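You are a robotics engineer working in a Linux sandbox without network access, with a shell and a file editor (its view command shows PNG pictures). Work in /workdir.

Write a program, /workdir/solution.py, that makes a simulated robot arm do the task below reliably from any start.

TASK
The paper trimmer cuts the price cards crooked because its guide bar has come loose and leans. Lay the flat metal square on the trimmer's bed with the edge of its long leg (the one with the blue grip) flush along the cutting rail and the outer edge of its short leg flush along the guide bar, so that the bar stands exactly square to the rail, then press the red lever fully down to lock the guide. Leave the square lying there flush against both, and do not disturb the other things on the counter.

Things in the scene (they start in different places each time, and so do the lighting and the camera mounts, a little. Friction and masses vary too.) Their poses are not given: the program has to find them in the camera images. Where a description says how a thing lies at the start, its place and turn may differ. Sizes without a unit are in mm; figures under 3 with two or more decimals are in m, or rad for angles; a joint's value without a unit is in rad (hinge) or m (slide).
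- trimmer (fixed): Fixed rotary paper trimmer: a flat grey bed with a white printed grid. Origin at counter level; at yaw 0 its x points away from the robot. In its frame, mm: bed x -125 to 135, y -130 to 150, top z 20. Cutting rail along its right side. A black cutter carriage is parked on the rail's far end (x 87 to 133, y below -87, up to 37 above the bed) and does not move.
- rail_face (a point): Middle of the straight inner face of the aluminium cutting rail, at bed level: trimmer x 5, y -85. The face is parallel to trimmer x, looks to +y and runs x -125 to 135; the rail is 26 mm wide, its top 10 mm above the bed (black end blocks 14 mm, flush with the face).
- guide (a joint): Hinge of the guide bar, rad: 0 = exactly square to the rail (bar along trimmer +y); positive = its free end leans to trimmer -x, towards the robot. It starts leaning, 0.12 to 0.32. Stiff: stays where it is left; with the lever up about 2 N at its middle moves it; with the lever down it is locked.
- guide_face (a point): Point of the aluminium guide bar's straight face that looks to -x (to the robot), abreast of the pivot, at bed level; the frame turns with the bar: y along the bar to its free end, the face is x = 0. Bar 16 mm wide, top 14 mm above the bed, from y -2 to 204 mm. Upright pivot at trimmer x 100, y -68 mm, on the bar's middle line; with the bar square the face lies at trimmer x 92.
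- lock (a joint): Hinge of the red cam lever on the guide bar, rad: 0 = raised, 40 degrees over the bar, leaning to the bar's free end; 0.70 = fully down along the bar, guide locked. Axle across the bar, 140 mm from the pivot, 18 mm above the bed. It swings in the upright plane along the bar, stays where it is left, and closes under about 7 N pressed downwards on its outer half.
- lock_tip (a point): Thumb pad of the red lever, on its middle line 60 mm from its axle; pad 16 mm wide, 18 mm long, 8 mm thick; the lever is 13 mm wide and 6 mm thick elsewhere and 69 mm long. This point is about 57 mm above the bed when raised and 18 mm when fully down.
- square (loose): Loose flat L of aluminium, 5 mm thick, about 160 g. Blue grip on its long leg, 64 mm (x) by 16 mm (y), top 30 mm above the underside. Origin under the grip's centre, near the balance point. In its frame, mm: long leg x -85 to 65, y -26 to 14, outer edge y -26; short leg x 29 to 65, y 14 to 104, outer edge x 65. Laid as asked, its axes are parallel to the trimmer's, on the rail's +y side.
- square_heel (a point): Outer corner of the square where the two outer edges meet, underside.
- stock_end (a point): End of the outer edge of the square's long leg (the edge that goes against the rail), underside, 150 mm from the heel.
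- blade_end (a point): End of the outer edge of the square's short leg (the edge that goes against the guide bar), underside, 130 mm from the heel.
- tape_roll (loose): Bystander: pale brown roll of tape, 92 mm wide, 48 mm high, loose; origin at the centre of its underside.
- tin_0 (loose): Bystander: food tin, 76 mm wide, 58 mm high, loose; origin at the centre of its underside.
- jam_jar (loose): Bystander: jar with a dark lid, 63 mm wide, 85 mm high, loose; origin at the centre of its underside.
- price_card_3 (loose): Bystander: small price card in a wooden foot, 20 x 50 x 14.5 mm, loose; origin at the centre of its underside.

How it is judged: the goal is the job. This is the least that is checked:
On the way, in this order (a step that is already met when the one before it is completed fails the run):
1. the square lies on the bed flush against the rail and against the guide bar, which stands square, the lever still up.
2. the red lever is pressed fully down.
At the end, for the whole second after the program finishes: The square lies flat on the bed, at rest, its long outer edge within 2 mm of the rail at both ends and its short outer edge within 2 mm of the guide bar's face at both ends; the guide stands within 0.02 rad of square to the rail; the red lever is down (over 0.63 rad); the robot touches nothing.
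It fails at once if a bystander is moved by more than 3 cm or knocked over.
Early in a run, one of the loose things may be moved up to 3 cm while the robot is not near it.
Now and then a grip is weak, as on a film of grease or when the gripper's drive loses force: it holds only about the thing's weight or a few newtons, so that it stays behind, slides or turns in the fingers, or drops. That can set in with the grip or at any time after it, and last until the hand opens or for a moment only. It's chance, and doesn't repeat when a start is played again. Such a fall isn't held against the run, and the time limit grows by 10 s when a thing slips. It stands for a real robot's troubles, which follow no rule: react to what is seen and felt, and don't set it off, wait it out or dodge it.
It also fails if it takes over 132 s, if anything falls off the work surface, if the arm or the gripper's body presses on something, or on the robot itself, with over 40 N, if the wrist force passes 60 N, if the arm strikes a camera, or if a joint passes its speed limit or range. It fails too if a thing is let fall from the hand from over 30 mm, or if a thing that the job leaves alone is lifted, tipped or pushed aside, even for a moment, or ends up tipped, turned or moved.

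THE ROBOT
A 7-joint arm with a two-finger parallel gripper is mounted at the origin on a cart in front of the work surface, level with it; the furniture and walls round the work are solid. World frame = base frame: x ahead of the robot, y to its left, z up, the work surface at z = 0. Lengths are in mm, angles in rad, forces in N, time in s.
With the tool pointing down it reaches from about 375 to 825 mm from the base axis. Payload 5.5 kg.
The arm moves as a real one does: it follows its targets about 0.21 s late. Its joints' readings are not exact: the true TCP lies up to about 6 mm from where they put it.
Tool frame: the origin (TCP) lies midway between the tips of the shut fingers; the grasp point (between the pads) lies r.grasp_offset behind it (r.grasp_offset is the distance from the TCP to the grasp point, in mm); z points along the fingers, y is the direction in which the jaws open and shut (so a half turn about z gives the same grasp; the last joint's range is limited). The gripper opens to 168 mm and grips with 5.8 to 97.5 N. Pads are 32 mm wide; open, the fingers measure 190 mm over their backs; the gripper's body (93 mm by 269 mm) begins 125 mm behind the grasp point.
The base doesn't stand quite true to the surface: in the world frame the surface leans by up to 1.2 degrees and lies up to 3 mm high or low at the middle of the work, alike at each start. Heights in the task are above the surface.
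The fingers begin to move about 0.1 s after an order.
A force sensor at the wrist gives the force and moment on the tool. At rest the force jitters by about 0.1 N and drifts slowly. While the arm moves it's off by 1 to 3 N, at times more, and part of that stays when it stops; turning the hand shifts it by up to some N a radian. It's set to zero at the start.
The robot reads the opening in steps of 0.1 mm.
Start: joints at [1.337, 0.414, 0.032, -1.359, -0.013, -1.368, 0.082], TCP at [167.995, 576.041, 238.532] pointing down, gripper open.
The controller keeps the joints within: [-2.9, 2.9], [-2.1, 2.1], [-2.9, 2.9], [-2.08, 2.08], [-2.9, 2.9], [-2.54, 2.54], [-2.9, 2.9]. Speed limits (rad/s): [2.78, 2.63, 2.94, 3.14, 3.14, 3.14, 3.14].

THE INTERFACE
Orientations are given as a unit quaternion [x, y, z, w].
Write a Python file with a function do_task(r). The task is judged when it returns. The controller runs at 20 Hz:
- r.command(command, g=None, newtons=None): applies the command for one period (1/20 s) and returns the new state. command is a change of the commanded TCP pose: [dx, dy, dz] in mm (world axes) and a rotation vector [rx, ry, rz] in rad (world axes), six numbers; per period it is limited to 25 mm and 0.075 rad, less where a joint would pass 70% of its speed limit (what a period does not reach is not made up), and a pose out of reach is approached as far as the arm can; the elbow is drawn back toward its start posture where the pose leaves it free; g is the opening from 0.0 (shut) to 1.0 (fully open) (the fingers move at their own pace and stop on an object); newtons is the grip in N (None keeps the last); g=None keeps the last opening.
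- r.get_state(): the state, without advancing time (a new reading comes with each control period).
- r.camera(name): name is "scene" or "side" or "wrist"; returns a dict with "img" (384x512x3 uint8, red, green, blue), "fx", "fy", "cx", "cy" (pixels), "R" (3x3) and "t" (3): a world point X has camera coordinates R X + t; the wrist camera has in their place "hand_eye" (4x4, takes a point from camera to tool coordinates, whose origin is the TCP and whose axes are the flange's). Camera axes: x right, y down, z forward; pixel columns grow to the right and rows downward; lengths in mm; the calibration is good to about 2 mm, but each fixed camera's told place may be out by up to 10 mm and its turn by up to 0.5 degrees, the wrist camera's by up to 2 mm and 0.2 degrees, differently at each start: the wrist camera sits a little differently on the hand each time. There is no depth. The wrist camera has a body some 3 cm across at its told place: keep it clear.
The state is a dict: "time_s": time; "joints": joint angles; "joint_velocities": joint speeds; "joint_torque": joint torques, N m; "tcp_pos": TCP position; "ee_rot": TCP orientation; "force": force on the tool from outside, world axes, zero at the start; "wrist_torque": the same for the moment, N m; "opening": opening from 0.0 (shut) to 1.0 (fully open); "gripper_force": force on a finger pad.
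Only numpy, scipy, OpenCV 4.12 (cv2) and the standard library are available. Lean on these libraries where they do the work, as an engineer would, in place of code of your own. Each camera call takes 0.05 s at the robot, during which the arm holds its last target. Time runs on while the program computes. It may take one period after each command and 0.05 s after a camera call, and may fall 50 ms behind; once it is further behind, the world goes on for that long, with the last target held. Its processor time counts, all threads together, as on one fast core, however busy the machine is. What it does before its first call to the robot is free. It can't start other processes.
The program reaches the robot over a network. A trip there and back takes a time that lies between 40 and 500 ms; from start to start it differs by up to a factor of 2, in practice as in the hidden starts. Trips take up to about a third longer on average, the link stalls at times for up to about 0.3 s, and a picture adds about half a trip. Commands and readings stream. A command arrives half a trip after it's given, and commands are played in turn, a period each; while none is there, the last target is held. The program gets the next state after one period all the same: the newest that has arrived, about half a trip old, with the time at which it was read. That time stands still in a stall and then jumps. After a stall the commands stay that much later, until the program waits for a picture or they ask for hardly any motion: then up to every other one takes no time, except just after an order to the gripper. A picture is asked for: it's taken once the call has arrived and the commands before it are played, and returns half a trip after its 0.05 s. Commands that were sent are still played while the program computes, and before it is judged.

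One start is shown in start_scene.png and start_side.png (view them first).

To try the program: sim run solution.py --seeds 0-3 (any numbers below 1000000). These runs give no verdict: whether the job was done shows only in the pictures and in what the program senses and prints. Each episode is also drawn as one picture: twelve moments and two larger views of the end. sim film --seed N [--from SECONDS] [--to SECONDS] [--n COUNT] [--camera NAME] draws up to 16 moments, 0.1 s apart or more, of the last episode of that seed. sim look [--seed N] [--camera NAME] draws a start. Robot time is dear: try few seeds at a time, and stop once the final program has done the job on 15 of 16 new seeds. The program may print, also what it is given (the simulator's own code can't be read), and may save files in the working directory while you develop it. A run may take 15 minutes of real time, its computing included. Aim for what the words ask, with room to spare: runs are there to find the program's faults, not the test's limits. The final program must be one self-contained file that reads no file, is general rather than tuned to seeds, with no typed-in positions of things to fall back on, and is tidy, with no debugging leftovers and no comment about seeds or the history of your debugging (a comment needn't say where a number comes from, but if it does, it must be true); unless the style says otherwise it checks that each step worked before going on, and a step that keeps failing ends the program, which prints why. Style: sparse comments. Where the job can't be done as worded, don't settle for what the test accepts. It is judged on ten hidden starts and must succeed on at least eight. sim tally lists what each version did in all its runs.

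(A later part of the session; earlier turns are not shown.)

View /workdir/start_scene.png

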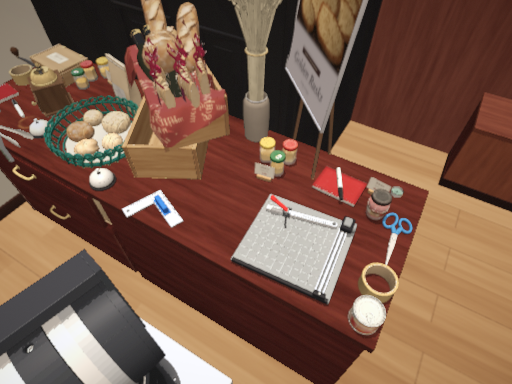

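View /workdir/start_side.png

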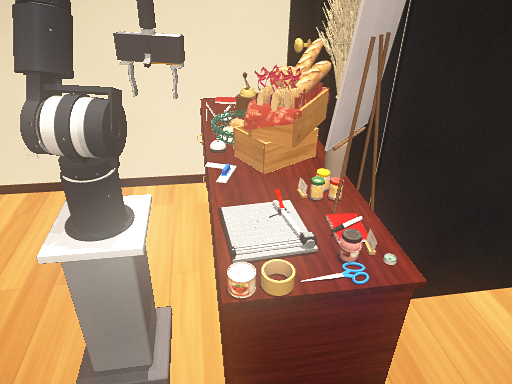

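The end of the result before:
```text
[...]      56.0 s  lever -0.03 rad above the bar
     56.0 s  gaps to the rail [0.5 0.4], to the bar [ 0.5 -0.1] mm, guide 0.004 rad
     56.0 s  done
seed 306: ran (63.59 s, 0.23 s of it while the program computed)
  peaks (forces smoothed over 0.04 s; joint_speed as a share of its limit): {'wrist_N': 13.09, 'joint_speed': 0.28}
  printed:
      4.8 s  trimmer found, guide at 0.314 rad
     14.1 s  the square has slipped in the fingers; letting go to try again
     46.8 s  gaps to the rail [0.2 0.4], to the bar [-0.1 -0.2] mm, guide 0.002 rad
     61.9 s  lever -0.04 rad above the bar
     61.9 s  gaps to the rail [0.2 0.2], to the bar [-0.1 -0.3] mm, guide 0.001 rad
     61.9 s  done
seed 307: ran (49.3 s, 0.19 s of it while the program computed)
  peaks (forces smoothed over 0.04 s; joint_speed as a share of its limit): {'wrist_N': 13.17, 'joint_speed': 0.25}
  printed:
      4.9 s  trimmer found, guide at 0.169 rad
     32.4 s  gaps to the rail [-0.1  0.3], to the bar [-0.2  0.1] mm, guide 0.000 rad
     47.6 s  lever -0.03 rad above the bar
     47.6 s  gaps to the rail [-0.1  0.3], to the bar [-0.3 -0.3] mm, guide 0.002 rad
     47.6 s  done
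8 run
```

```bash
cd /workdir; sim run solution.py --seeds 308-315 | grep -v drawn
```

```text
seed 308: ran (51.04 s, 0.3 s of it while the program computed)
  peaks (forces smoothed over 0.04 s; joint_speed as a share of its limit): {'wrist_N': 15.11, 'joint_speed': 0.25}
  printed:
      4.7 s  trimmer found, guide at 0.171 rad
     32.9 s  gaps to the rail [0.1 0. ], to the bar [0.6 0.3] mm, guide 0.002 rad
     49.3 s  lever -0.01 rad above the bar
     49.3 s  gaps to the rail [ 0.3 -0.2], to the bar [0.6 0.1] mm, guide 0.001 rad
     49.3 s  done
seed 309: ran (50.92 s, 0.26 s of it while the program computed)
  peaks (forces smoothed over 0.04 s; joint_speed as a share of its limit): {'wrist_N': 14.34, 'joint_speed': 0.29}
  printed:
      4.8 s  trimmer found, guide at 0.170 rad
     33.9 s  gaps to the rail [-0.1  0.4], to the bar [0.4 0.6] mm, guide 0.001 rad
     49.2 s  lever -0.04 rad above the bar
     49.2 s  gaps to the rail [0.2 0.2], to the bar [0.9 0.9] mm, guide -0.001 rad
     49.2 s  done
seed 310: ran (48.77 s, 0.21 s of it while the program computed)
  peaks (forces smoothed over 0.04 s; joint_speed as a share of its limit): {'wrist_N': 13.89, 'joint_speed': 0.24}
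  printed:
      4.5 s  trimmer found, guide at 0.171 rad
     31.9 s  gaps to the rail [0.2 0.2], to the bar [0.3 0.3] mm, guide 0.000 rad
     47.0 s  lever -0.04 rad above the bar
     47.0 s  gaps to the rail [0.3 0.3], to the bar [0.5 0.2] mm, guide 0.002 rad
     47.0 s  done
seed 311: ran (50.18 s, 0.23 s of it while the program computed)
  peaks (forces smoothed over 0.04 s; joint_speed as a share of its limit): {'wrist_N': 14.65, 'joint_speed': 0.25}
  printed:
      4.9 s  trimmer found, guide at 0.148 rad
     33.7 s  gaps to the rail [0.2 0.3], to the bar [0.6 0.6] mm, guide 0.001 rad
     48.3 s  lever -0.03 rad above the bar
     48.3 s  gaps to the rail [0.4 0.4], to the bar [0.5 0.6] mm, guide 0.000 rad
     48.3 s  done
seed 312: ran (62.19 s, 0.3 s of it while the program computed)
  peaks (forces smoothed over 0.04 s; joint_speed as a share of its limit): {'wrist_N': 13.89, 'joint_speed': 0.31}
  printed:
      5.0 s  trimmer found, guide at 0.232 rad
     18.3 s  laying the square on the bed to grip it more upright
     44.9 s  gaps to the rail [0.2 0. ], to the bar [ 0.2 -0.5] mm, guide 0.003 rad
     60.4 s  lever -0.02 rad above the bar
     60.4 s  gaps to the rail [ 0.1 -0. ], to the bar [ 0.3 -0.2] mm, guide 0.003 rad
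     60.4 s  done
seed 313: ran (61.0 s, 0.24 s of it while the program computed)
  peaks (forces smoothed over 0.04 s; joint_speed as a share of its limit): {'wrist_N': 15.49, 'joint_speed': 0.27}
  printed:
      4.5 s  trimmer found, guide at 0.242 rad
     13.1 s  the square has slipped in the fingers; letting go to try again
     42.0 s  gaps to the rail [0.2 0.4], to the bar [ 0.1 -0.1] mm, guide 0.002 rad
     59.4 s  lever -0.03 rad above the bar
     59.4 s  gaps to the rail [0.4 0.2], to the bar [0.3 0.1] mm, guide 0.001 rad
     59.4 s  done
seed 314: ran (63.81 s, 0.28 s of it while the program computed)
  peaks (forces smoothed over 0.04 s; joint_speed as a share of its limit): {'wrist_N': 10.96, 'joint_speed': 0.25}
  printed:
      4.6 s  trimmer found, guide at 0.148 rad
     14.0 s  the square has slipped in the fingers; letting go to try again
     44.8 s  gaps to the rail [0.1 0.1], to the bar [ 0.  -0.1] mm, guide 0.001 rad
     62.1 s  lever -0.02 rad above the bar
     62.1 s  gaps to the rail [0.1 0.2], to the bar [-0.  -0.2] mm, guide 0.002 rad
     62.1 s  done
seed 315: ran (53.88 s, 0.33 s of it while the program computed)
  peaks (forces smoothed over 0.04 s; joint_speed as a share of its limit): {'wrist_N': 13.72, 'joint_speed': 0.27}
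  printed:
      4.8 s  trimmer found, guide at 0.319 rad
     36.1 s  gaps to the rail [ 0.2 -0.1], to the bar [0.6 0.6] mm, guide -0.002 rad
     52.1 s  lever -0.03 rad above the bar
     52.1 s  gaps to the rail [0. 0.], to the bar [0.5 0.8] mm, guide -0.002 rad
     52.1 s  done
8 run
```

```bash
cd /workdir; sim tally | tail -30; ls pics | grep -E '_3[01][0-9]'; python3 -c "
import cv2,glob,numpy as np,re
fs=sorted([f for f in glob.glob('pics/film_*_3[01][0-9].png')],key=lambda f:f[-7:])
print(len(fs),cv2.imread(fs[0]).shape)
ims=[]
for f in fs:
    i=cv2.resize(cv2.imread(f)[675:1125,0:600],(480,360));cv2.putText(i,f[-7:-4],(5,350),0,1,(0,255,255),2);ims.append(i)
cv2.imwrite('m.png',np.vstack([np.hstack(ims[k:k+4]) for k in range(0,16,4)]))
"
```

View /workdir/m.png

```bash
cd /workdir; cat solution.py
```

```text
version 1, p1.py: 2 runs, on seeds 0-1; peak wrist force 0 N, highest fall 0 mm, largest shift of a thing to be left alone 0 mm
version 2, p2.py: 1 runs, on seeds 1; peak wrist force 2 N, highest fall 0 mm, largest shift of a thing to be left alone 0 mm
version 3, dev.py: 1 runs, on seeds 1; peak wrist force 40 N, highest fall 0 mm, largest shift of a thing to be left alone 0 mm
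version 4, dev.py: 3 runs, on seeds 13,19,79; peak wrist force 31 N, highest fall 0 mm, largest shift of a thing to be left alone 0 mm
version 5, dev.py: 3 runs, on seeds 4,19,77; peak wrist force 58 N, highest fall 2 mm, largest shift of a thing to be left alone 0 mm
version 6, dev.py: 4 runs, on seeds 77,100-102; peak wrist force 35 N, highest fall 2 mm, largest shift of a thing to be left alone 0 mm
version 7, dev.py: 2 runs, on seeds 103-104; peak wrist force 21 N, highest fall 19 mm, largest shift of a thing to be left alone 0 mm
version 8, dev.py: 4 runs, on seeds 104-107; peak wrist force 18 N, highest fall 1 mm, largest shift of a thing to be left alone 0 mm
version 9, solution.py: 4 runs, on seeds 200-203; peak wrist force 15 N, highest fall 1 mm, largest shift of a thing to be left alone 0 mm
version 10, solution.py as it stands: 16 runs, on seeds 300-315; peak wrist force 27 N, highest fall 1 mm, largest shift of a thing to be left alone 0 mm
film_32_300.png
film_32_301.png
film_32_302.png
film_32_303.png
film_32_304.png
film_32_305.png
film_32_306.png
film_32_307.png
film_40_308.png
film_40_309.png
film_40_310.png
film_40_311.png
film_40_312.png
film_40_313.png
film_40_314.png
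film_40_315.png
16 (1125, 1200, 3)
```

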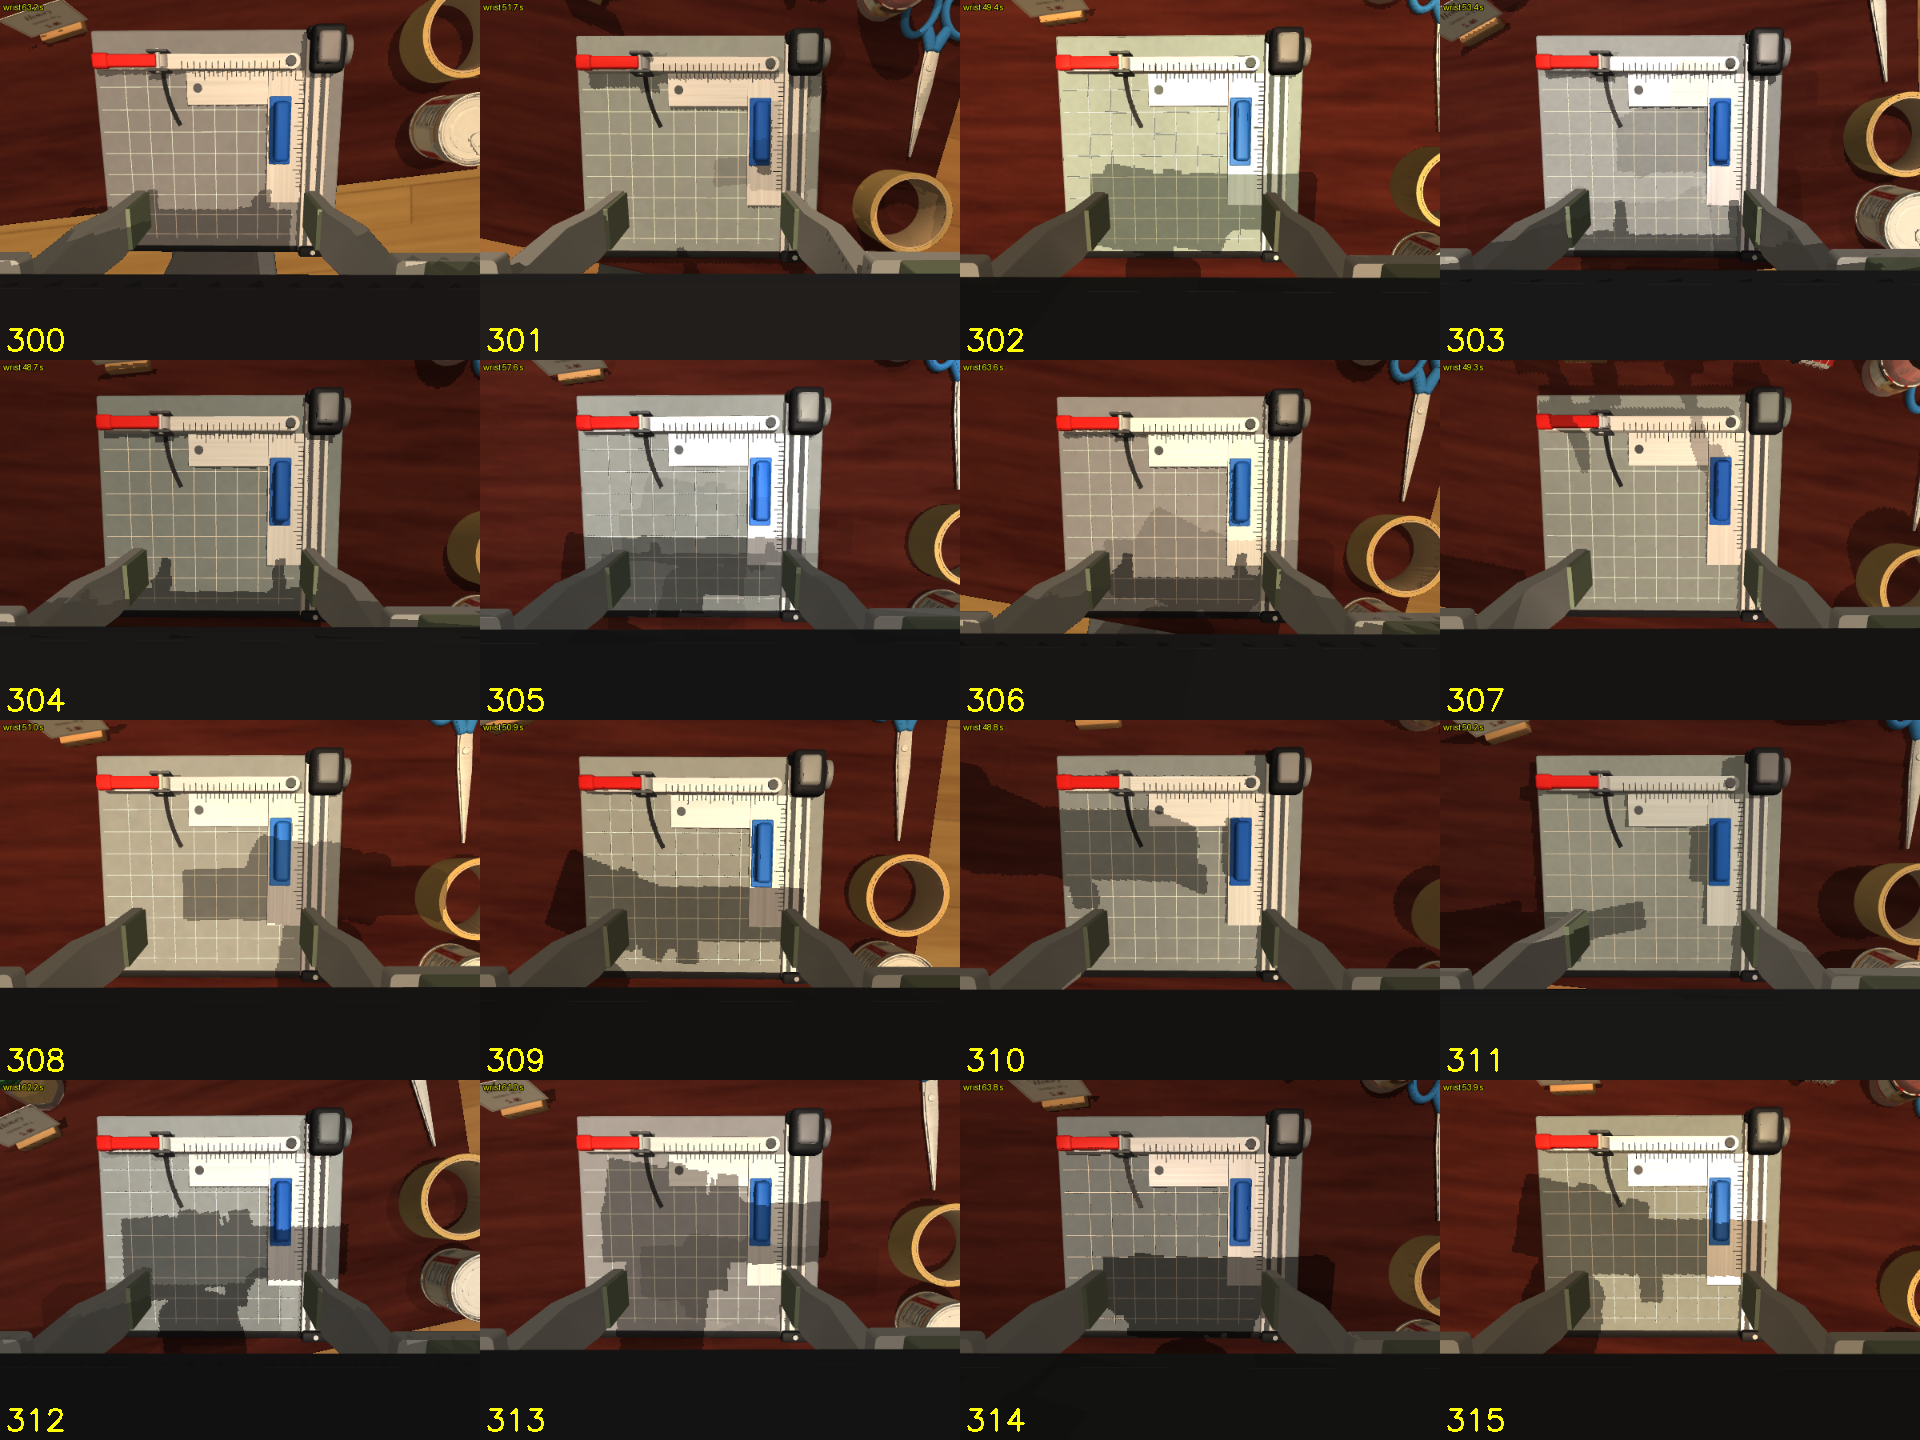

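```text
"""Square the trimmer's guide bar with the metal square, then lock it. Units: mm, rad, N, s."""
import cv2
import numpy as np
from numpy.linalg import inv, norm
from scipy.optimize import least_squares
from scipy.spatial.transform import Rotation

cv2.setNumThreads(1)

DT = 0.05
JAW_SPAN = 168.0
TIP_HALF_WIDTH = 16.0
SHOULDER = np.array([0.0, 0.0, 335.0])
WRIST_TO_TCP = 444.4
MIN_WRIST_REACH = 472.0  # any nearer to the shoulder and the elbow meets its limit
LAST_CLEAR_ROW = 266     # the hand fills the wrist picture below this row

BED_Z = 20.0
RAIL_Y = -85.0
PIVOT = (100.0, -68.0, BED_Z)
SEAT = np.array([27.0, -59.0, BED_Z])  # the square's origin when flush, trimmer frame
LEVER_RAISED = 0.70
FIRM_GRIP, LIGHT_GRIP = 16.0, 7.0  # the light one yields before the stiff arm can press hard

STEP, BRIGHT_LINE, DARK_LINE = 0, 1, -1


class Failure(Exception):
    """The job can't go on."""


class Slip(Exception):
    """The square is not in the hand as it should be."""


# ---------------------------------------------------------------- geometry

def pose(p=(0, 0, 0), rotvec=(0, 0, 0)):
    T = np.eye(4)
    T[:3, :3] = Rotation.from_rotvec(rotvec).as_matrix()
    T[:3, 3] = p
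    return T


def planar(x, y, z, yaw=0.0):
    return pose((x, y, z), (0, 0, yaw))


def apply(T, X):
    return np.asarray(X, float) @ T[:3, :3].T + T[:3, 3]


def shifted(T, d):
    return pose(d) @ T


def yaw_of(T):
    return np.arctan2(T[1, 0], T[0, 0])


def tilt_of(T):
    return np.arccos(np.clip(T[2, 2], -1, 1))


def rotvec_between(A, B):
    return Rotation.from_matrix(B[:3, :3] @ A[:3, :3].T).as_rotvec()


def box(xs, ys, zs):
    return np.array([(x, y, z) for x in xs for y in ys for z in zs], float)


def hand_down(p, lean):
    """Tool pointing down at p, jaws along y, its top leaning towards -x."""
    return pose(p, (0, -lean, 0)) @ pose(rotvec=(np.pi, 0, 0))


def best_lean(hand_at, wanted):
    """The largest lean, up to the wanted one, at which hand_at(lean) is within reach."""
    for lean in np.arange(wanted, wanted - 0.75, -0.01):
        if norm(apply(hand_at(lean), (0, 0, -WRIST_TO_TCP)) - SHOULDER) > MIN_WRIST_REACH:
            return lean
    raise Failure("a needed pose is too near the base")


def bar_frame(trimmer, angle):
    return trimmer @ planar(*PIVOT, angle)


def lever_frame(trimmer, angle, rise):
    return bar_frame(trimmer, angle) @ pose((0, 140, 18), (rise, 0, 0))


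# ---------------------------------------------------------------- models

def outline(z, kind, segments, spacing=4.0):
    """Rows of (point, outward normal, kind) along anticlockwise segments at height z."""
    rows = []
    for x0, y0, x1, y1 in segments:
        length = np.hypot(x1 - x0, y1 - y0)
        for x, y in np.linspace((x0, y0), (x1, y1), int(length / spacing) + 1):
            rows.append((x, y, z, (y1 - y0) / length, (x0 - x1) / length, 0, kind))
    return np.array(rows)


BED_EDGES = outline(BED_Z, STEP, [(135, -65, 135, 145), (130, 150, -110, 150), (-110, -130, 60, -130)], 6)
BED_LINES = np.vstack([
    outline(BED_Z, BRIGHT_LINE, [(x, -66, x, 135) for x in range(-100, 101, 25)], 12.5),
    outline(BED_Z, BRIGHT_LINE, [(-94, y, 95, y) for y in range(-60, 116, 25)], 12.5),
    outline(BED_Z + 10, DARK_LINE, [(-105, y, 70, y) for y in (-92, -104)], 6)])
SQUARE_EDGES = outline(5, STEP, [(-82, -26, 62, -26), (65, -23, 65, 101), (62, 104, 32, 104),
                                 (29, 101, 29, 22), (-42, 14, -82, 14), (-85, 11, -85, -23)], 3)
SQUARE_MARKS = np.vstack([
    outline(7, STEP, [(38, 9, 38, -9), (34, -12, -34, -12), (-38, -9, -38, 9)], 3),  # foot of the grip
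    [(47 + 4.6 * np.cos(a), 92 + 4.6 * np.sin(a), 5, -np.cos(a), -np.sin(a), 0, STEP)  # hanging hole
     for a in np.arange(16) * np.pi / 8]])
SQUARE_MODEL = np.vstack([SQUARE_EDGES, SQUARE_MARKS])
BAR_EDGES = outline(14, STEP, [(8, 12, 8, 120), (-8, 120, -8, 12)], 3)
GRIP_AXIS = np.linspace((-26, 0, 20), (26, 0, 20), 9)
BARE_METAL = np.vstack([box((-75, -55, 50), (-16, 4), (5,)), box((38, 56), (25, 45, 65, 80), (5,))])
SQUARE_SOLIDS = [box((-88, 68), (-29, 17), (0, 5)), box((26, 68), (14, 107), (0, 5)),
                 box((-35, 35), (-11, 11), (0, 30))]
RAIL_SOLID = box((-125, 135), (-112, RAIL_Y + 3), (BED_Z, BED_Z + 10))
BAR_SOLID = box((-11, 11), (-11, 207), (0, 14))
LEVER_SOLID = box((-12, 12), (125, 210), (0, 65))


# ---------------------------------------------------------------- vision

def ramp(x, low, high):
    return np.clip((x - low) / (high - low), 0, 1)


class View:
    """One picture with its projection; hand is the TCP pose for the wrist camera."""

    def __init__(self, cam, hand=None, opening=0.0):
        K = np.array([[cam["fx"], 0, cam["cx"]], [0, cam["fy"], cam["cy"]], [0, 0, 1]])
        self.hand = hand
        self.P = K @ (np.c_[cam["R"], cam["t"]] if hand is None else inv(hand @ cam["hand_eye"])[:3])
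        self.rgb = cam["img"].astype(np.float32)
        red, green, blue = cv2.split(self.rgb)
        self.grey = 255 * (green / 255) ** 2.2  # in linear light, blur does not shift an edge
        self.log_grey = np.log(cv2.GaussianBlur(green, (0, 0), 0.8) + 10)
        self.blue = ramp((blue - red) / (blue + 20), 0.18, 0.33) * ramp((blue - green) / (blue + 20), 0.04, 0.12)
        self.red = ramp((red - np.maximum(green, blue)) / (red + 60), 0.25, 0.4)
        self.pale = ramp(np.minimum(green, blue) / (red + 1), 0.6, 0.75) * ramp(green, 45, 80)
        self.clear = np.zeros(green.shape, np.uint8)
        self.clear[4:-4 if hand is None else LAST_CLEAR_ROW, 4:-4] = 1
        if hand is not None:
            self.clear = self.clear_of(self.finger_solids(opening * JAW_SPAN / 2))

    def finger_solids(self, half):
        return [apply(self.hand, np.vstack([box((-19, 19), (s * (half - 3), s * (half + back)), (z,))
                                            for z, back in part]))
                for s in (-1, 1) for part in (((1, 12), (-45, 17)), ((-45, 17), (-125, 36)))]

    def project(self, X):
        u = apply(self.P, X)
        return u[..., :2] / u[..., 2:]

    def on_plane(self, pixel, z):
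        q = np.linalg.solve(self.P @ [[1, 0, 0], [0, 1, 0], [0, 0, z], [0, 0, 1]], [*pixel, 1])
        return q[:2] / q[2]

    def clear_of(self, solids):
        mask = self.clear.copy()
        for X in solids:
            cv2.fillConvexPoly(mask, cv2.convexHull(np.round(self.project(X)).astype(np.int32)), 0)
        return mask


def sample(image, u, how=cv2.INTER_LINEAR):
    """Image values at the pixels u, an (n, m, 2) array."""
    return cv2.remap(image, u.astype(np.float32), None, how)


def match_features(view, T, model, reach, mask):
    """Look along each feature's normal; returns per row: found, pixel, image normal, in view."""
    X, N, kind = model[:, :3], model[:, 3:6], model[:, 6:]
    u = view.project(apply(T, X))
    along = view.project(apply(T, X + np.cross((0, 0, 1), N))) - u
    along /= norm(along, axis=1, keepdims=True)
    normal = along[:, ::-1] * (-1, 1)
    offsets = np.arange(-reach - 2.5, reach + 2.6, 0.25)
    rays = u[:, None] + offsets[:, None] * normal[:, None]
    profile = sum(sample(view.grey, rays + k * along[:, None], cv2.INTER_CUBIC) for k in (-1.5, 0, 1.5)) / 3
    inner, middle, outer = profile[:, :-20], profile[:, 10:-10], profile[:, 20:]
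    response = np.where(kind == STEP, profile[:, 6:-14] - profile[:, 14:-6], kind * (middle - (inner + outer) / 2))
    contrast = np.where(kind == STEP, inner - outer, np.minimum(kind * (middle - inner), kind * (middle - outer)))
    response = response / (profile.mean(1, keepdims=True) + 3)
    peak = np.where(contrast > 0.07 * (middle + 3), response, -1).argmax(1)
    rows = np.arange(len(peak))
    i = np.clip(peak, 1, response.shape[1] - 2)
    a, b, c = (response[rows, i + k] for k in (-1, 0, 1))
    visible = sample(mask, u[:, None], cv2.INTER_NEAREST)[:, 0] > 0
    found = visible & (i == peak) & (b > 0.07) & (b >= np.maximum(a, c))
    shift = offsets[10 + i] + 0.125 * (a - c) / np.minimum(a - 2 * b + c, -1e-9)
    return found, u + shift[:, None] * normal, normal, visible


def fit(view, T, model, sigma, reaches, hidden=()):
    """Refine the pose T; sigma is how far it may be out, per axis of its own frame (0 = fixed).
    Returns the pose, the number of features that agree and their share of those in view."""
    sigma = np.array(sigma, float)
    free = np.flatnonzero(sigma)
    mask = view.clear_of(hidden)

    def moved(x):
        d = np.zeros(6)
        d[free] = x[1:] * sigma[free]
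        return T @ pose(d[:3], d[3:])

    def misfit(x):
        # x[0] widens all step edges alike, for glare and bevels
        error = view.project(apply(moved(x), model[found, :3])) - pixels[found]
        return (error * normals[found]).sum(1) + 0.5 * x[0] * (model[found, 6] == STEP)

    x = np.zeros(1 + len(free))
    for reach in reaches:
        found, pixels, normals, visible = match_features(view, moved(x), model, reach, mask)
        if found.sum() < 10:
            return T, 0, 0.0
        scale = reach / 5
        x = x + least_squares(lambda d: np.r_[scale * np.arctan(misfit(x + d) / scale), x + d], 0 * x, max_nfev=20).x
    agree = int((np.abs(misfit(x)) < 0.7).sum())
    return moved(x), agree, agree / visible.sum()


def find_trimmer(view):
    """Rough pose of the trimmer: the best place for a pale rectangle of its size."""
    cell, origin, half = 4.0, np.array([200.0, -600.0]), 58
    grid = [[cell, 0, origin[0]], [0, cell, origin[1]], [0, 0, BED_Z], [0, 0, 1]]
    pale = cv2.warpPerspective(view.pale, view.P @ grid, (190, 300), flags=cv2.WARP_INVERSE_MAP | cv2.INTER_LINEAR)
    best = (0.5, None)
    for yaw in np.arange(-0.75, 0.76, 0.03):
        corners = apply(planar(0, 0, 0, yaw), box((-125, 135), (-130, 150), (0,)))[[0, 1, 3, 2], :2]
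        inside = np.zeros((2 * half + 1, 2 * half + 1), np.float32)
        cv2.fillConvexPoly(inside, np.round((corners / cell + half) * 16).astype(np.int32), 1, shift=4)
        ring = cv2.dilate(inside, np.ones((7, 7))) - inside
        response = cv2.filter2D(pale, -1, inside / inside.sum() - ring / ring.sum(), borderType=cv2.BORDER_CONSTANT)
        _, score, _, at = cv2.minMaxLoc(response)
        if score > best[0]:
            best = (score, planar(*(origin + cell * np.array(at)), 0, yaw))
    return best[1]


def edge_score(view, mask, inner, outer):
    """How well each row of world points inside and outside an outline fits a bright shape."""
    a, b = view.project(inner), view.project(outer)
    contrast = np.clip(sample(view.log_grey, a) - sample(view.log_grey, b), -0.1, 0.25) / 0.25
    return (contrast * sample(mask, a, cv2.INTER_NEAREST) * sample(mask, b, cv2.INTER_NEAREST)).mean(1)


def over_bed(trimmer, point):
    x, y, _ = apply(inv(trimmer), point)
    return -125 < x < 135 and -130 < y < 150


def find_square(view, trimmer):
    """Rough pose of the square: its outline is tried round each blue patch."""
    _, _, stats, centres = cv2.connectedComponentsWithStats((view.blue > 0.5) * view.clear)
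    edges = SQUARE_EDGES[::3]
    shifts = box(range(-6, 7, 3), range(-6, 7, 3), (0,))[:, None]
    mask = view.clear_of([apply(trimmer, RAIL_SOLID)])
    best = (0.75, None)
    for k in 1 + np.flatnonzero(stats[1:, cv2.CC_STAT_AREA] > 40):
        level = trimmer[2, 3]
        if over_bed(trimmer, (*view.on_plane(centres[k], level + 25), level)):
            level += BED_Z
        base = pose((*view.on_plane(centres[k], level + 16), level))
        base[:3, :3] = trimmer[:3, :3]
        for yaw in np.arange(-np.pi, np.pi, 0.05):
            T = base @ planar(0, 0, 0, yaw)
            blue = sample(view.blue, view.project(apply(T, GRIP_AXIS + shifts))).mean(1)
            metal = sample(view.pale, view.project(apply(T, BARE_METAL + shifts))).mean(1)
            if blue.max() < 0.5 or metal.max() < 0.65:
                continue
            sides = [apply(T, edges[:, :3] + s * edges[:, 3:6] + shifts) for s in (-3, 3)]
            score = blue / 2 + edge_score(view, mask, *sides)
            if score.max() > best[0]:
                best = (score.max(), T @ pose(shifts[score.argmax(), 0]))
    return best[1]


def measure_guide(view, trimmer):
    """Angle of the guide bar, or None."""
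    angles = np.arange(-0.15, 0.45, 0.005)
    sides = [np.array([apply(bar_frame(trimmer, a), BAR_EDGES[:, :3] + s * BAR_EDGES[:, 3:6]) for a in angles])
             for s in (-2, 2)]
    lever = np.linspace((0, 15, 3), (0, 60, 3), 10)
    red = np.max([sample(view.red, view.project([apply(lever_frame(trimmer, a, rise), lever) for a in angles])).mean(1)
                  for rise in (0, LEVER_RAISED)], axis=0)
    start = angles[(edge_score(view, view.clear, *sides) + red / 2).argmax()]
    bar, agree, _ = fit(view, bar_frame(trimmer, start), BAR_EDGES, (1, 0, 0, 0, 0, 0.05), (3, 2))
    return yaw_of(inv(trimmer) @ bar) if agree >= 20 else None


def measure_lever(view, trimmer, guide):
    """How far the red lever stands above the bar, from where its red end is seen."""
    rises = np.arange(-0.05, 0.8, 0.01)
    inner, outer = ([apply(lever_frame(trimmer, guide, rise), box((-4, 0, 4), ys, (4,))) for rise in rises]
                    for ys in ((65, 67), (71, 73)))
    redness = view.rgb[..., 0] - view.rgb[..., 1]
    score = sample(redness, view.project(inner)).mean(1) - sample(redness, view.project(outer)).mean(1)
    return rises[score.argmax()]


def gaps(trimmer, guide, square):
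    """Gaps at the ends of the long edge to the rail and of the short edge to the bar."""
    stock, heel, blade = apply(square, [(-85, -26, 0), (65, -26, 0), (65, 104, 0)])
    return np.r_[apply(inv(trimmer), [stock, heel])[:, 1] - RAIL_Y,
                 -8 - apply(inv(bar_frame(trimmer, guide)), [heel, blade])[:, 0]]


# ---------------------------------------------------------------- arm

class Arm:
    def __init__(self, r):
        self.r = r
        self.state = r.get_state()
        self.target = self.measured()
        self.grip_force = LIGHT_GRIP

    def measured(self):
        return pose(self.state["tcp_pos"], Rotation.from_quat(self.state["ee_rot"]).as_rotvec())

    def opening(self):
        return self.state["opening"] * JAW_SPAN

    def send(self, T, opening=None):
        change = np.r_[T[:3, 3] - self.target[:3, 3], rotvec_between(self.target, T)]
        self.state = self.r.command(change, None if opening is None else opening / JAW_SPAN, self.grip_force)
        self.target = T

    def rest(self, seconds):
        for _ in range(round(seconds / DT)):
            self.send(self.target)

    def force_at_rest(self):
        self.rest(1.1)
        readings = []
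        for _ in range(4):
            self.send(self.target)
            readings.append(self.state["force"])
        return np.mean(readings, axis=0)

    def follow(self, path, stop=None):
        """Play the poses in turn; returns False if stop() ended it early."""
        for T in path:
            self.send(T)
            if stop is not None and stop():
< truncated lines 353-382 >
...der an opening and wait until the fingers reach it or have stopped on something."""
        self.send(self.target, opening)
        last, deadline = self.opening(), self.state["time_s"] + 2.0
        while abs(self.opening() - opening) > 1 and self.state["time_s"] < deadline:
            self.send(self.target)
            if abs(self.opening() - last) > 0.4:
                last, deadline = self.opening(), self.state["time_s"] + 0.3

    def picture(self):
        self.rest(0.45)
        cam = self.r.camera("wrist")
        self.send(self.target)
        hand = self.measured()
        if norm(hand[:3, 3] - self.target[:3, 3]) > 6:  # more than friction explains: a move was cut short
            self.target = hand
        return View(cam, hand, self.state["opening"])


# ---------------------------------------------------------------- the job

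class Job:
    def __init__(self, r):
        self.r = r
        self.arm = Arm(r)
        self.trimmer = None
        self.guide = None
        self.square = None
        self.held = None       # pose of the square in the tool frame
        self.jaw_middle = 0.0  # tool y of the jaws' middle, as the wrist camera sees it
        self.setback = 12.0    # how far behind the grip's centre the fingers take it

    def say(self, text):
        print(f"{self.arm.state['time_s']:5.1f} s  {text}")

    def look_at(self, frame, aim, distance):
        """Take a wrist picture, hand open, with the aim (given in the frame) in its clear part."""
        level = planar(*apply(frame, aim), yaw_of(frame))

        def hand_at(lean):
            # The camera sits at about (76, 13, -238) in the tool frame.
            return level @ hand_down((0, 0, 0), lean) @ pose((0.06 * distance - 76, -13, 238 - distance))

        self.arm.send(self.arm.target, 125)
        self.arm.move(hand_at(best_lean(hand_at, 0.1)), 260)
        return self.arm.picture()

    def trimmer_solids(self):
        bar = bar_frame(self.trimmer, self.guide)
        return [apply(self.trimmer, RAIL_SOLID), apply(bar, BAR_SOLID), apply(bar, LEVER_SOLID)]

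    def update_trimmer(self, view, square=None):
        """Refit the trimmer and its guide from near by, which cancels the arm's own errors; True if both are seen."""
        hidden = self.trimmer_solids()[1:] + ([] if square is None else [apply(square, X) for X in SQUARE_SOLIDS])
        T, _, _ = fit(view, self.trimmer, np.vstack([BED_EDGES, BED_LINES]), (4, 4, 2, 0, 0, 0.004), (6, 3), hidden)
        T, agree, _ = fit(view, T, BED_LINES, (2, 2, 2, 0.002, 0.002, 0.004), (2, 1.5), hidden)
        if agree >= 40:
            self.trimmer = T
        guide = measure_guide(view, self.trimmer)
        if guide is not None:
            self.guide = guide
        return agree >= 40 and guide is not None

    def survey(self):
        for name in ("scene", "side", "scene"):
            view = View(self.r.camera(name))
            self.trimmer = find_trimmer(view)
            self.square = None if self.trimmer is None else find_square(view, self.trimmer)
            if self.square is not None:
                break
        else:
            raise Failure("the fixed cameras do not show both the trimmer and the square")
        for distance in (420, 450, 390):
            view = self.look_at(self.trimmer, (15, 10, BED_Z), distance)
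            rough = find_trimmer(view)
            T = self.trimmer if rough is None else rough
            T, _, _ = fit(view, T, BED_EDGES, (20, 20, 5, 0, 0, 0.1), (12, 6, 3))
            T, agree, _ = fit(view, T, BED_LINES, (5, 5, 5, 0.02, 0.02, 0.02), (5, 3, 1.5))
            self.guide = measure_guide(view, T)
            if agree >= 100 and self.guide is not None:
                self.trimmer = T
                self.say(f"trimmer found, guide at {self.guide:.3f} rad")
                return
        raise Failure("the wrist camera can't make out the trimmer")

    def measure_square(self, view):
        """Pose of the loose square in a wrist picture, or None."""
        rough = find_square(view, self.trimmer)
        if rough is None:
            return None
        on_bed = over_bed(self.trimmer, rough[:3, 3])
        refitted = on_bed and self.update_trimmer(view, rough)
        hidden = self.trimmer_solids() if on_bed else []
        local = inv(self.trimmer) @ rough
        if norm(local[:3, 3] - SEAT) < 15 and not refitted:
            return None  # gaps are only judged against a rail and bar seen in the same picture
        level = self.trimmer @ planar(*local[:2, 3], BED_Z * on_bed, yaw_of(local))
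        flat, agree, share = fit(view, level, SQUARE_MODEL, (8, 8, 0 if on_bed else 2, 0, 0, 0.1), (6, 3, 2), hidden)
        if share < 0.8:
            # It may have fallen half on to the bed, the rail or the bar.
            tilted, more, better = fit(view, rough, SQUARE_MODEL, (8, 8, 10, 0.15, 0.15, 0.1), (9, 6, 3, 2))
            local = inv(self.trimmer) @ tilted
            if more > 1.2 * agree and tilt_of(local) > 0.05 and local[2, 3] > BED_Z * on_bed - 2:
                flat, agree, share = tilted, more, better
        return flat if agree >= 35 and share > 0.5 else None

    def locate_square(self):
        for distance, fixed_camera in ((350, None), (450, None), (380, "scene"), (380, "side")):
            if fixed_camera:
                rough = find_square(View(self.r.camera(fixed_camera)), self.trimmer)
                self.square = self.square if rough is None else rough
            frame = self.square.copy()
            turn = yaw_of(inv(self.trimmer) @ frame)
            if not -0.6 < turn < 1.8:
                frame[:3, :3] = self.trimmer[:3, :3]
            view = self.look_at(frame, (0, 45, 5), distance)
            found = self.measure_square(view)
            if found is not None:
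                self.square = found
                return view
        raise Failure("the square can't be found")

    def is_seated(self, gap_limit, angle_limit):
        local = inv(self.trimmer) @ self.square
        if norm(local[:3, 3] - SEAT) > 10:
            return False
        gap = gaps(self.trimmer, self.guide, self.square)
        self.say(f"gaps to the rail {gap[:2].round(1)}, to the bar {gap[2:].round(1)} mm, guide {self.guide:.3f} rad")
        return -3 < gap.min() and gap.max() < gap_limit and abs(self.guide) < angle_limit and tilt_of(local) < 0.03

    def staging(self, height, rail_gap=5.0):
        """Where the square is laid before it is slid home: just clear of the rail and the bar."""
        return self.trimmer @ pose(SEAT + (-9 - 120 * np.tan(max(self.guide, 0)), rail_gap, height))

    def grasp(self):
        """Grip the square with the hand leaning back, away from tall things behind it.
        Returns whether the arm can also slide the square home with this grip."""
        arm = self.arm

        def grip(lean):
            return hand_down((-self.setback, self.jaw_middle, 11 + TIP_HALF_WIDTH * abs(np.sin(lean))), lean)

        lean, seating_lean = (best_lean(lambda a: place @ grip(a), 0.45) for place in (self.square, self.staging(0)))
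        if lean < seating_lean + 0.06 or over_bed(self.trimmer, self.square[:3, 3]):
            lean = min(lean, seating_lean)
        goal = self.square @ grip(lean)
        arm.grip_force = LIGHT_GRIP
        arm.send(arm.target, 40)
        arm.move(shifted(goal, (0, 0, 45)), 150)
        arm.rest(0.3)
        if not arm.move(goal, 30, arm.pushed(10)):
            self.setback = min(self.setback + 6, 24)
            raise Slip("the hand met something on the way down")
        arm.set_jaws(0)
        if abs(arm.opening() - 16) > 3:
            raise Slip("the fingers did not close on the grip")
        self.held = inv(arm.measured()) @ self.square
        self.held[1, 3] = self.jaw_middle
        return lean <= seating_lean

    def carry_to(self, place, speed, may_tip=True):
        """Bring the held square over a place, tipped nose down if the reach calls for that."""
        def hand_at(tip):
            return shifted(place @ inv(self.held) @ pose(rotvec=(0, tip, 0)), (0, 0, 75 * abs(tip)))

        arm = self.arm
        bumped = arm.pushed(20)
        goal = hand_at(best_lean(hand_at, 0) if may_tip else 0)
        if not arm.move(goal, speed, lambda: bumped() or arm.opening() < 10):
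            raise Slip("the square was lost or bumped on the way")
        arm.grip_force = FIRM_GRIP

    def check_held(self, view):
        expected = view.hand @ self.held
        seen, agree, share = fit(view, expected, SQUARE_MODEL, (3, 2, 2, 0, 0, 0.01), (4, 3, 2),
                                 self.trimmer_solids())
        slip = (inv(expected) @ seen)[:3, 3]
        if agree < 35 or share < 0.5 or self.arm.opening() < 10 or norm(slip) > 5:
            raise Slip("the square has slipped in the fingers")
        if self.arm.state["gripper_force"] < 0.4 * FIRM_GRIP:
            raise Slip("the fingers have lost their force")
        self.held = inv(view.hand) @ seen
        self.jaw_middle = self.held[1, 3]

    def bring_to_bed(self):
        local = inv(self.trimmer) @ self.square
        x, y, _ = local[:3, 3]
        if norm(local[:3, 3] - SEAT) < 70 and y < -35 and abs(yaw_of(local)) < 0.15 and tilt_of(local) < 0.03:
            return
        height = BED_Z + 25
        self.carry_to(self.trimmer @ planar(x, y, height, yaw_of(local)), 60)
        self.check_held(self.arm.picture())
        lane = min(14 - 204 * np.sin(self.guide), 0)  # passes the lever on the robot's side
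        self.carry_to(self.trimmer @ planar(lane, min(y, 130), height), 130)
        self.carry_to(self.trimmer @ planar(lane, SEAT[1] + 10, height), 130)

    def slide_home(self):
        arm = self.arm
        self.carry_to(self.staging(6), 50, may_tip=False)
        view = arm.picture()
        self.check_held(view)
        self.update_trimmer(view, view.hand @ self.held)
        ahead, left, _ = self.trimmer[:3, :3].T
        arm.move(self.staging(2.0, rail_gap=3.0) @ inv(self.held))
        to_go = SEAT[0] - apply(inv(self.trimmer), (arm.target @ self.held)[:3, 3])[0]
        if not arm.move(shifted(arm.target, (to_go - 3) * ahead), 16, arm.pushed(15, ahead)):
            raise Slip("the square jammed on its way to the bar")
        # The bar gives way until the square meets its pivot; it then lies along the short leg.
        if not arm.touch(ahead, 8, speed=1.4, force=5.0, back_off=0.4):
            raise Slip("the bar's pivot was not felt")
        if not arm.touch(-left, 6, speed=1.4, force=3.5, back_off=0.1):
            raise Slip("the rail was not felt")
        arm.rest(0.3)

    def let_go(self):
        arm = self.arm
        if self.held is not None:
            self.square = arm.target @ self.held
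        self.held = None
        arm.set_jaws(36)
        arm.move(shifted(arm.target, (0, 0, 60)))

    def put_down(self):
        """Lower the square in a light grip, so that it can swivel flat as it lands."""
        arm = self.arm
        arm.grip_force = LIGHT_GRIP
        arm.rest(1.0)
        if self.held is None or arm.opening() < 10:
            return
        outline_points = apply(arm.target @ self.held, SQUARE_EDGES[:, :3])
        level = BED_Z * any(over_bed(self.trimmer, X) for X in outline_points)
        drop = (inv(self.trimmer) @ arm.target)[2, 3] - inv(self.held)[2, 3] - level - 2
        if drop > 0:
            arm.move(shifted(arm.target, -drop * self.trimmer[:3, 2]), 15, arm.pushed(15))

    def handle_square(self):
        """One go at the square, from gripping it to letting go."""
        try:
            can_seat = self.grasp()
            self.bring_to_bed()
            if can_seat:
                self.slide_home()
            else:
                self.say("laying the square on the bed to grip it more upright")
                self.carry_to(self.staging(10, rail_gap=12), 50)
                self.put_down()
        except Slip as trouble:
            self.say(f"{trouble}; letting go to try again")
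            self.arm.move(self.arm.measured())
            self.put_down()
        self.let_go()

    def seat_square(self, tries, gap_limit, angle_limit):
        while not self.is_seated(gap_limit, angle_limit):
            if self.guide < -angle_limit:
                raise Failure("the guide leans away from the square, which can't pull it back")
            if tries == 0:
                raise Failure("the square could not be laid flush")
            tries -= 1
            self.handle_square()
            self.locate_square()

    def press_lever(self, force):
        """Press along the lever's arc with the near edge of the shut fingertips.
        The hand leans back and to the rail's side, away from tall things round the trimmer."""
        arm = self.arm
        bar = bar_frame(self.trimmer, self.guide)

        def hand_at(rise, lean, lift=0.0):
            pad = apply(lever_frame(self.trimmer, self.guide, rise), (0, 55, 4))
            edge = apply(inv(bar), pad) + (0, -6 * rise, lift)
            return bar @ pose(edge, (0.2, 0, 0)) @ hand_down((0, 0, 0), lean) @ pose((TIP_HALF_WIDTH - 1, 0, 0))

        lean = best_lean(lambda a: hand_at(0, a), 0.4)
        arm.send(arm.target, 0)
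        arm.move(hand_at(LEVER_RAISED, lean, 40))
        arm.grip_force = FIRM_GRIP
        arm.set_jaws(0)
        arm.move(hand_at(LEVER_RAISED, lean, 8), 60)
        zero = arm.force_at_rest()
        swing = [hand_at(LEVER_RAISED, lean, lift) for lift in np.linspace(8, 0, 10)]
        swing += [hand_at(rise, lean) for rise in np.linspace(LEVER_RAISED, 0.15, 50)]
        swing += [hand_at(rise, lean) for rise in np.linspace(0.15, 0.05, 25)]
        creep = [hand_at(0, lean, lift) for lift in np.r_[np.linspace(2.7, -6, 200), np.full(20, -6)]]
        # Stop soon after the lever does: a finger that presses hard drags the bar as it leaves.
        if arm.follow(swing, lambda: arm.state["force"][2] - zero[2] > force + 8):
            arm.follow(creep, lambda: arm.state["force"][2] - zero[2] > force)
        arm.send(shifted(arm.target, 8 * bar[:3, 2]))
        arm.move(shifted(arm.target, 60 * bar[:3, 2]), 80)

    def lock_guide(self):
        for force in (6.5, 11, 18):
            self.press_lever(force)
            view = self.locate_square()
            rise = measure_lever(view, self.trimmer, self.guide)
            self.say(f"lever {rise:.2f} rad above the bar")
            if rise < 0.015:
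                return
        raise Failure("the lever does not go down")

    def run(self):
        self.survey()
        self.locate_square()
        self.seat_square(tries=6, gap_limit=1.3, angle_limit=0.012)
        self.lock_guide()
        if abs(self.guide) > 0.018:
            raise Failure(f"the guide was locked {self.guide:.3f} rad out of square")
        self.seat_square(tries=2, gap_limit=1.7, angle_limit=0.018)
        self.say("done")


def do_task(r):
    job = Job(r)
    try:
        job.run()
    except Failure as why:
        job.say(f"giving up: {why}")
```

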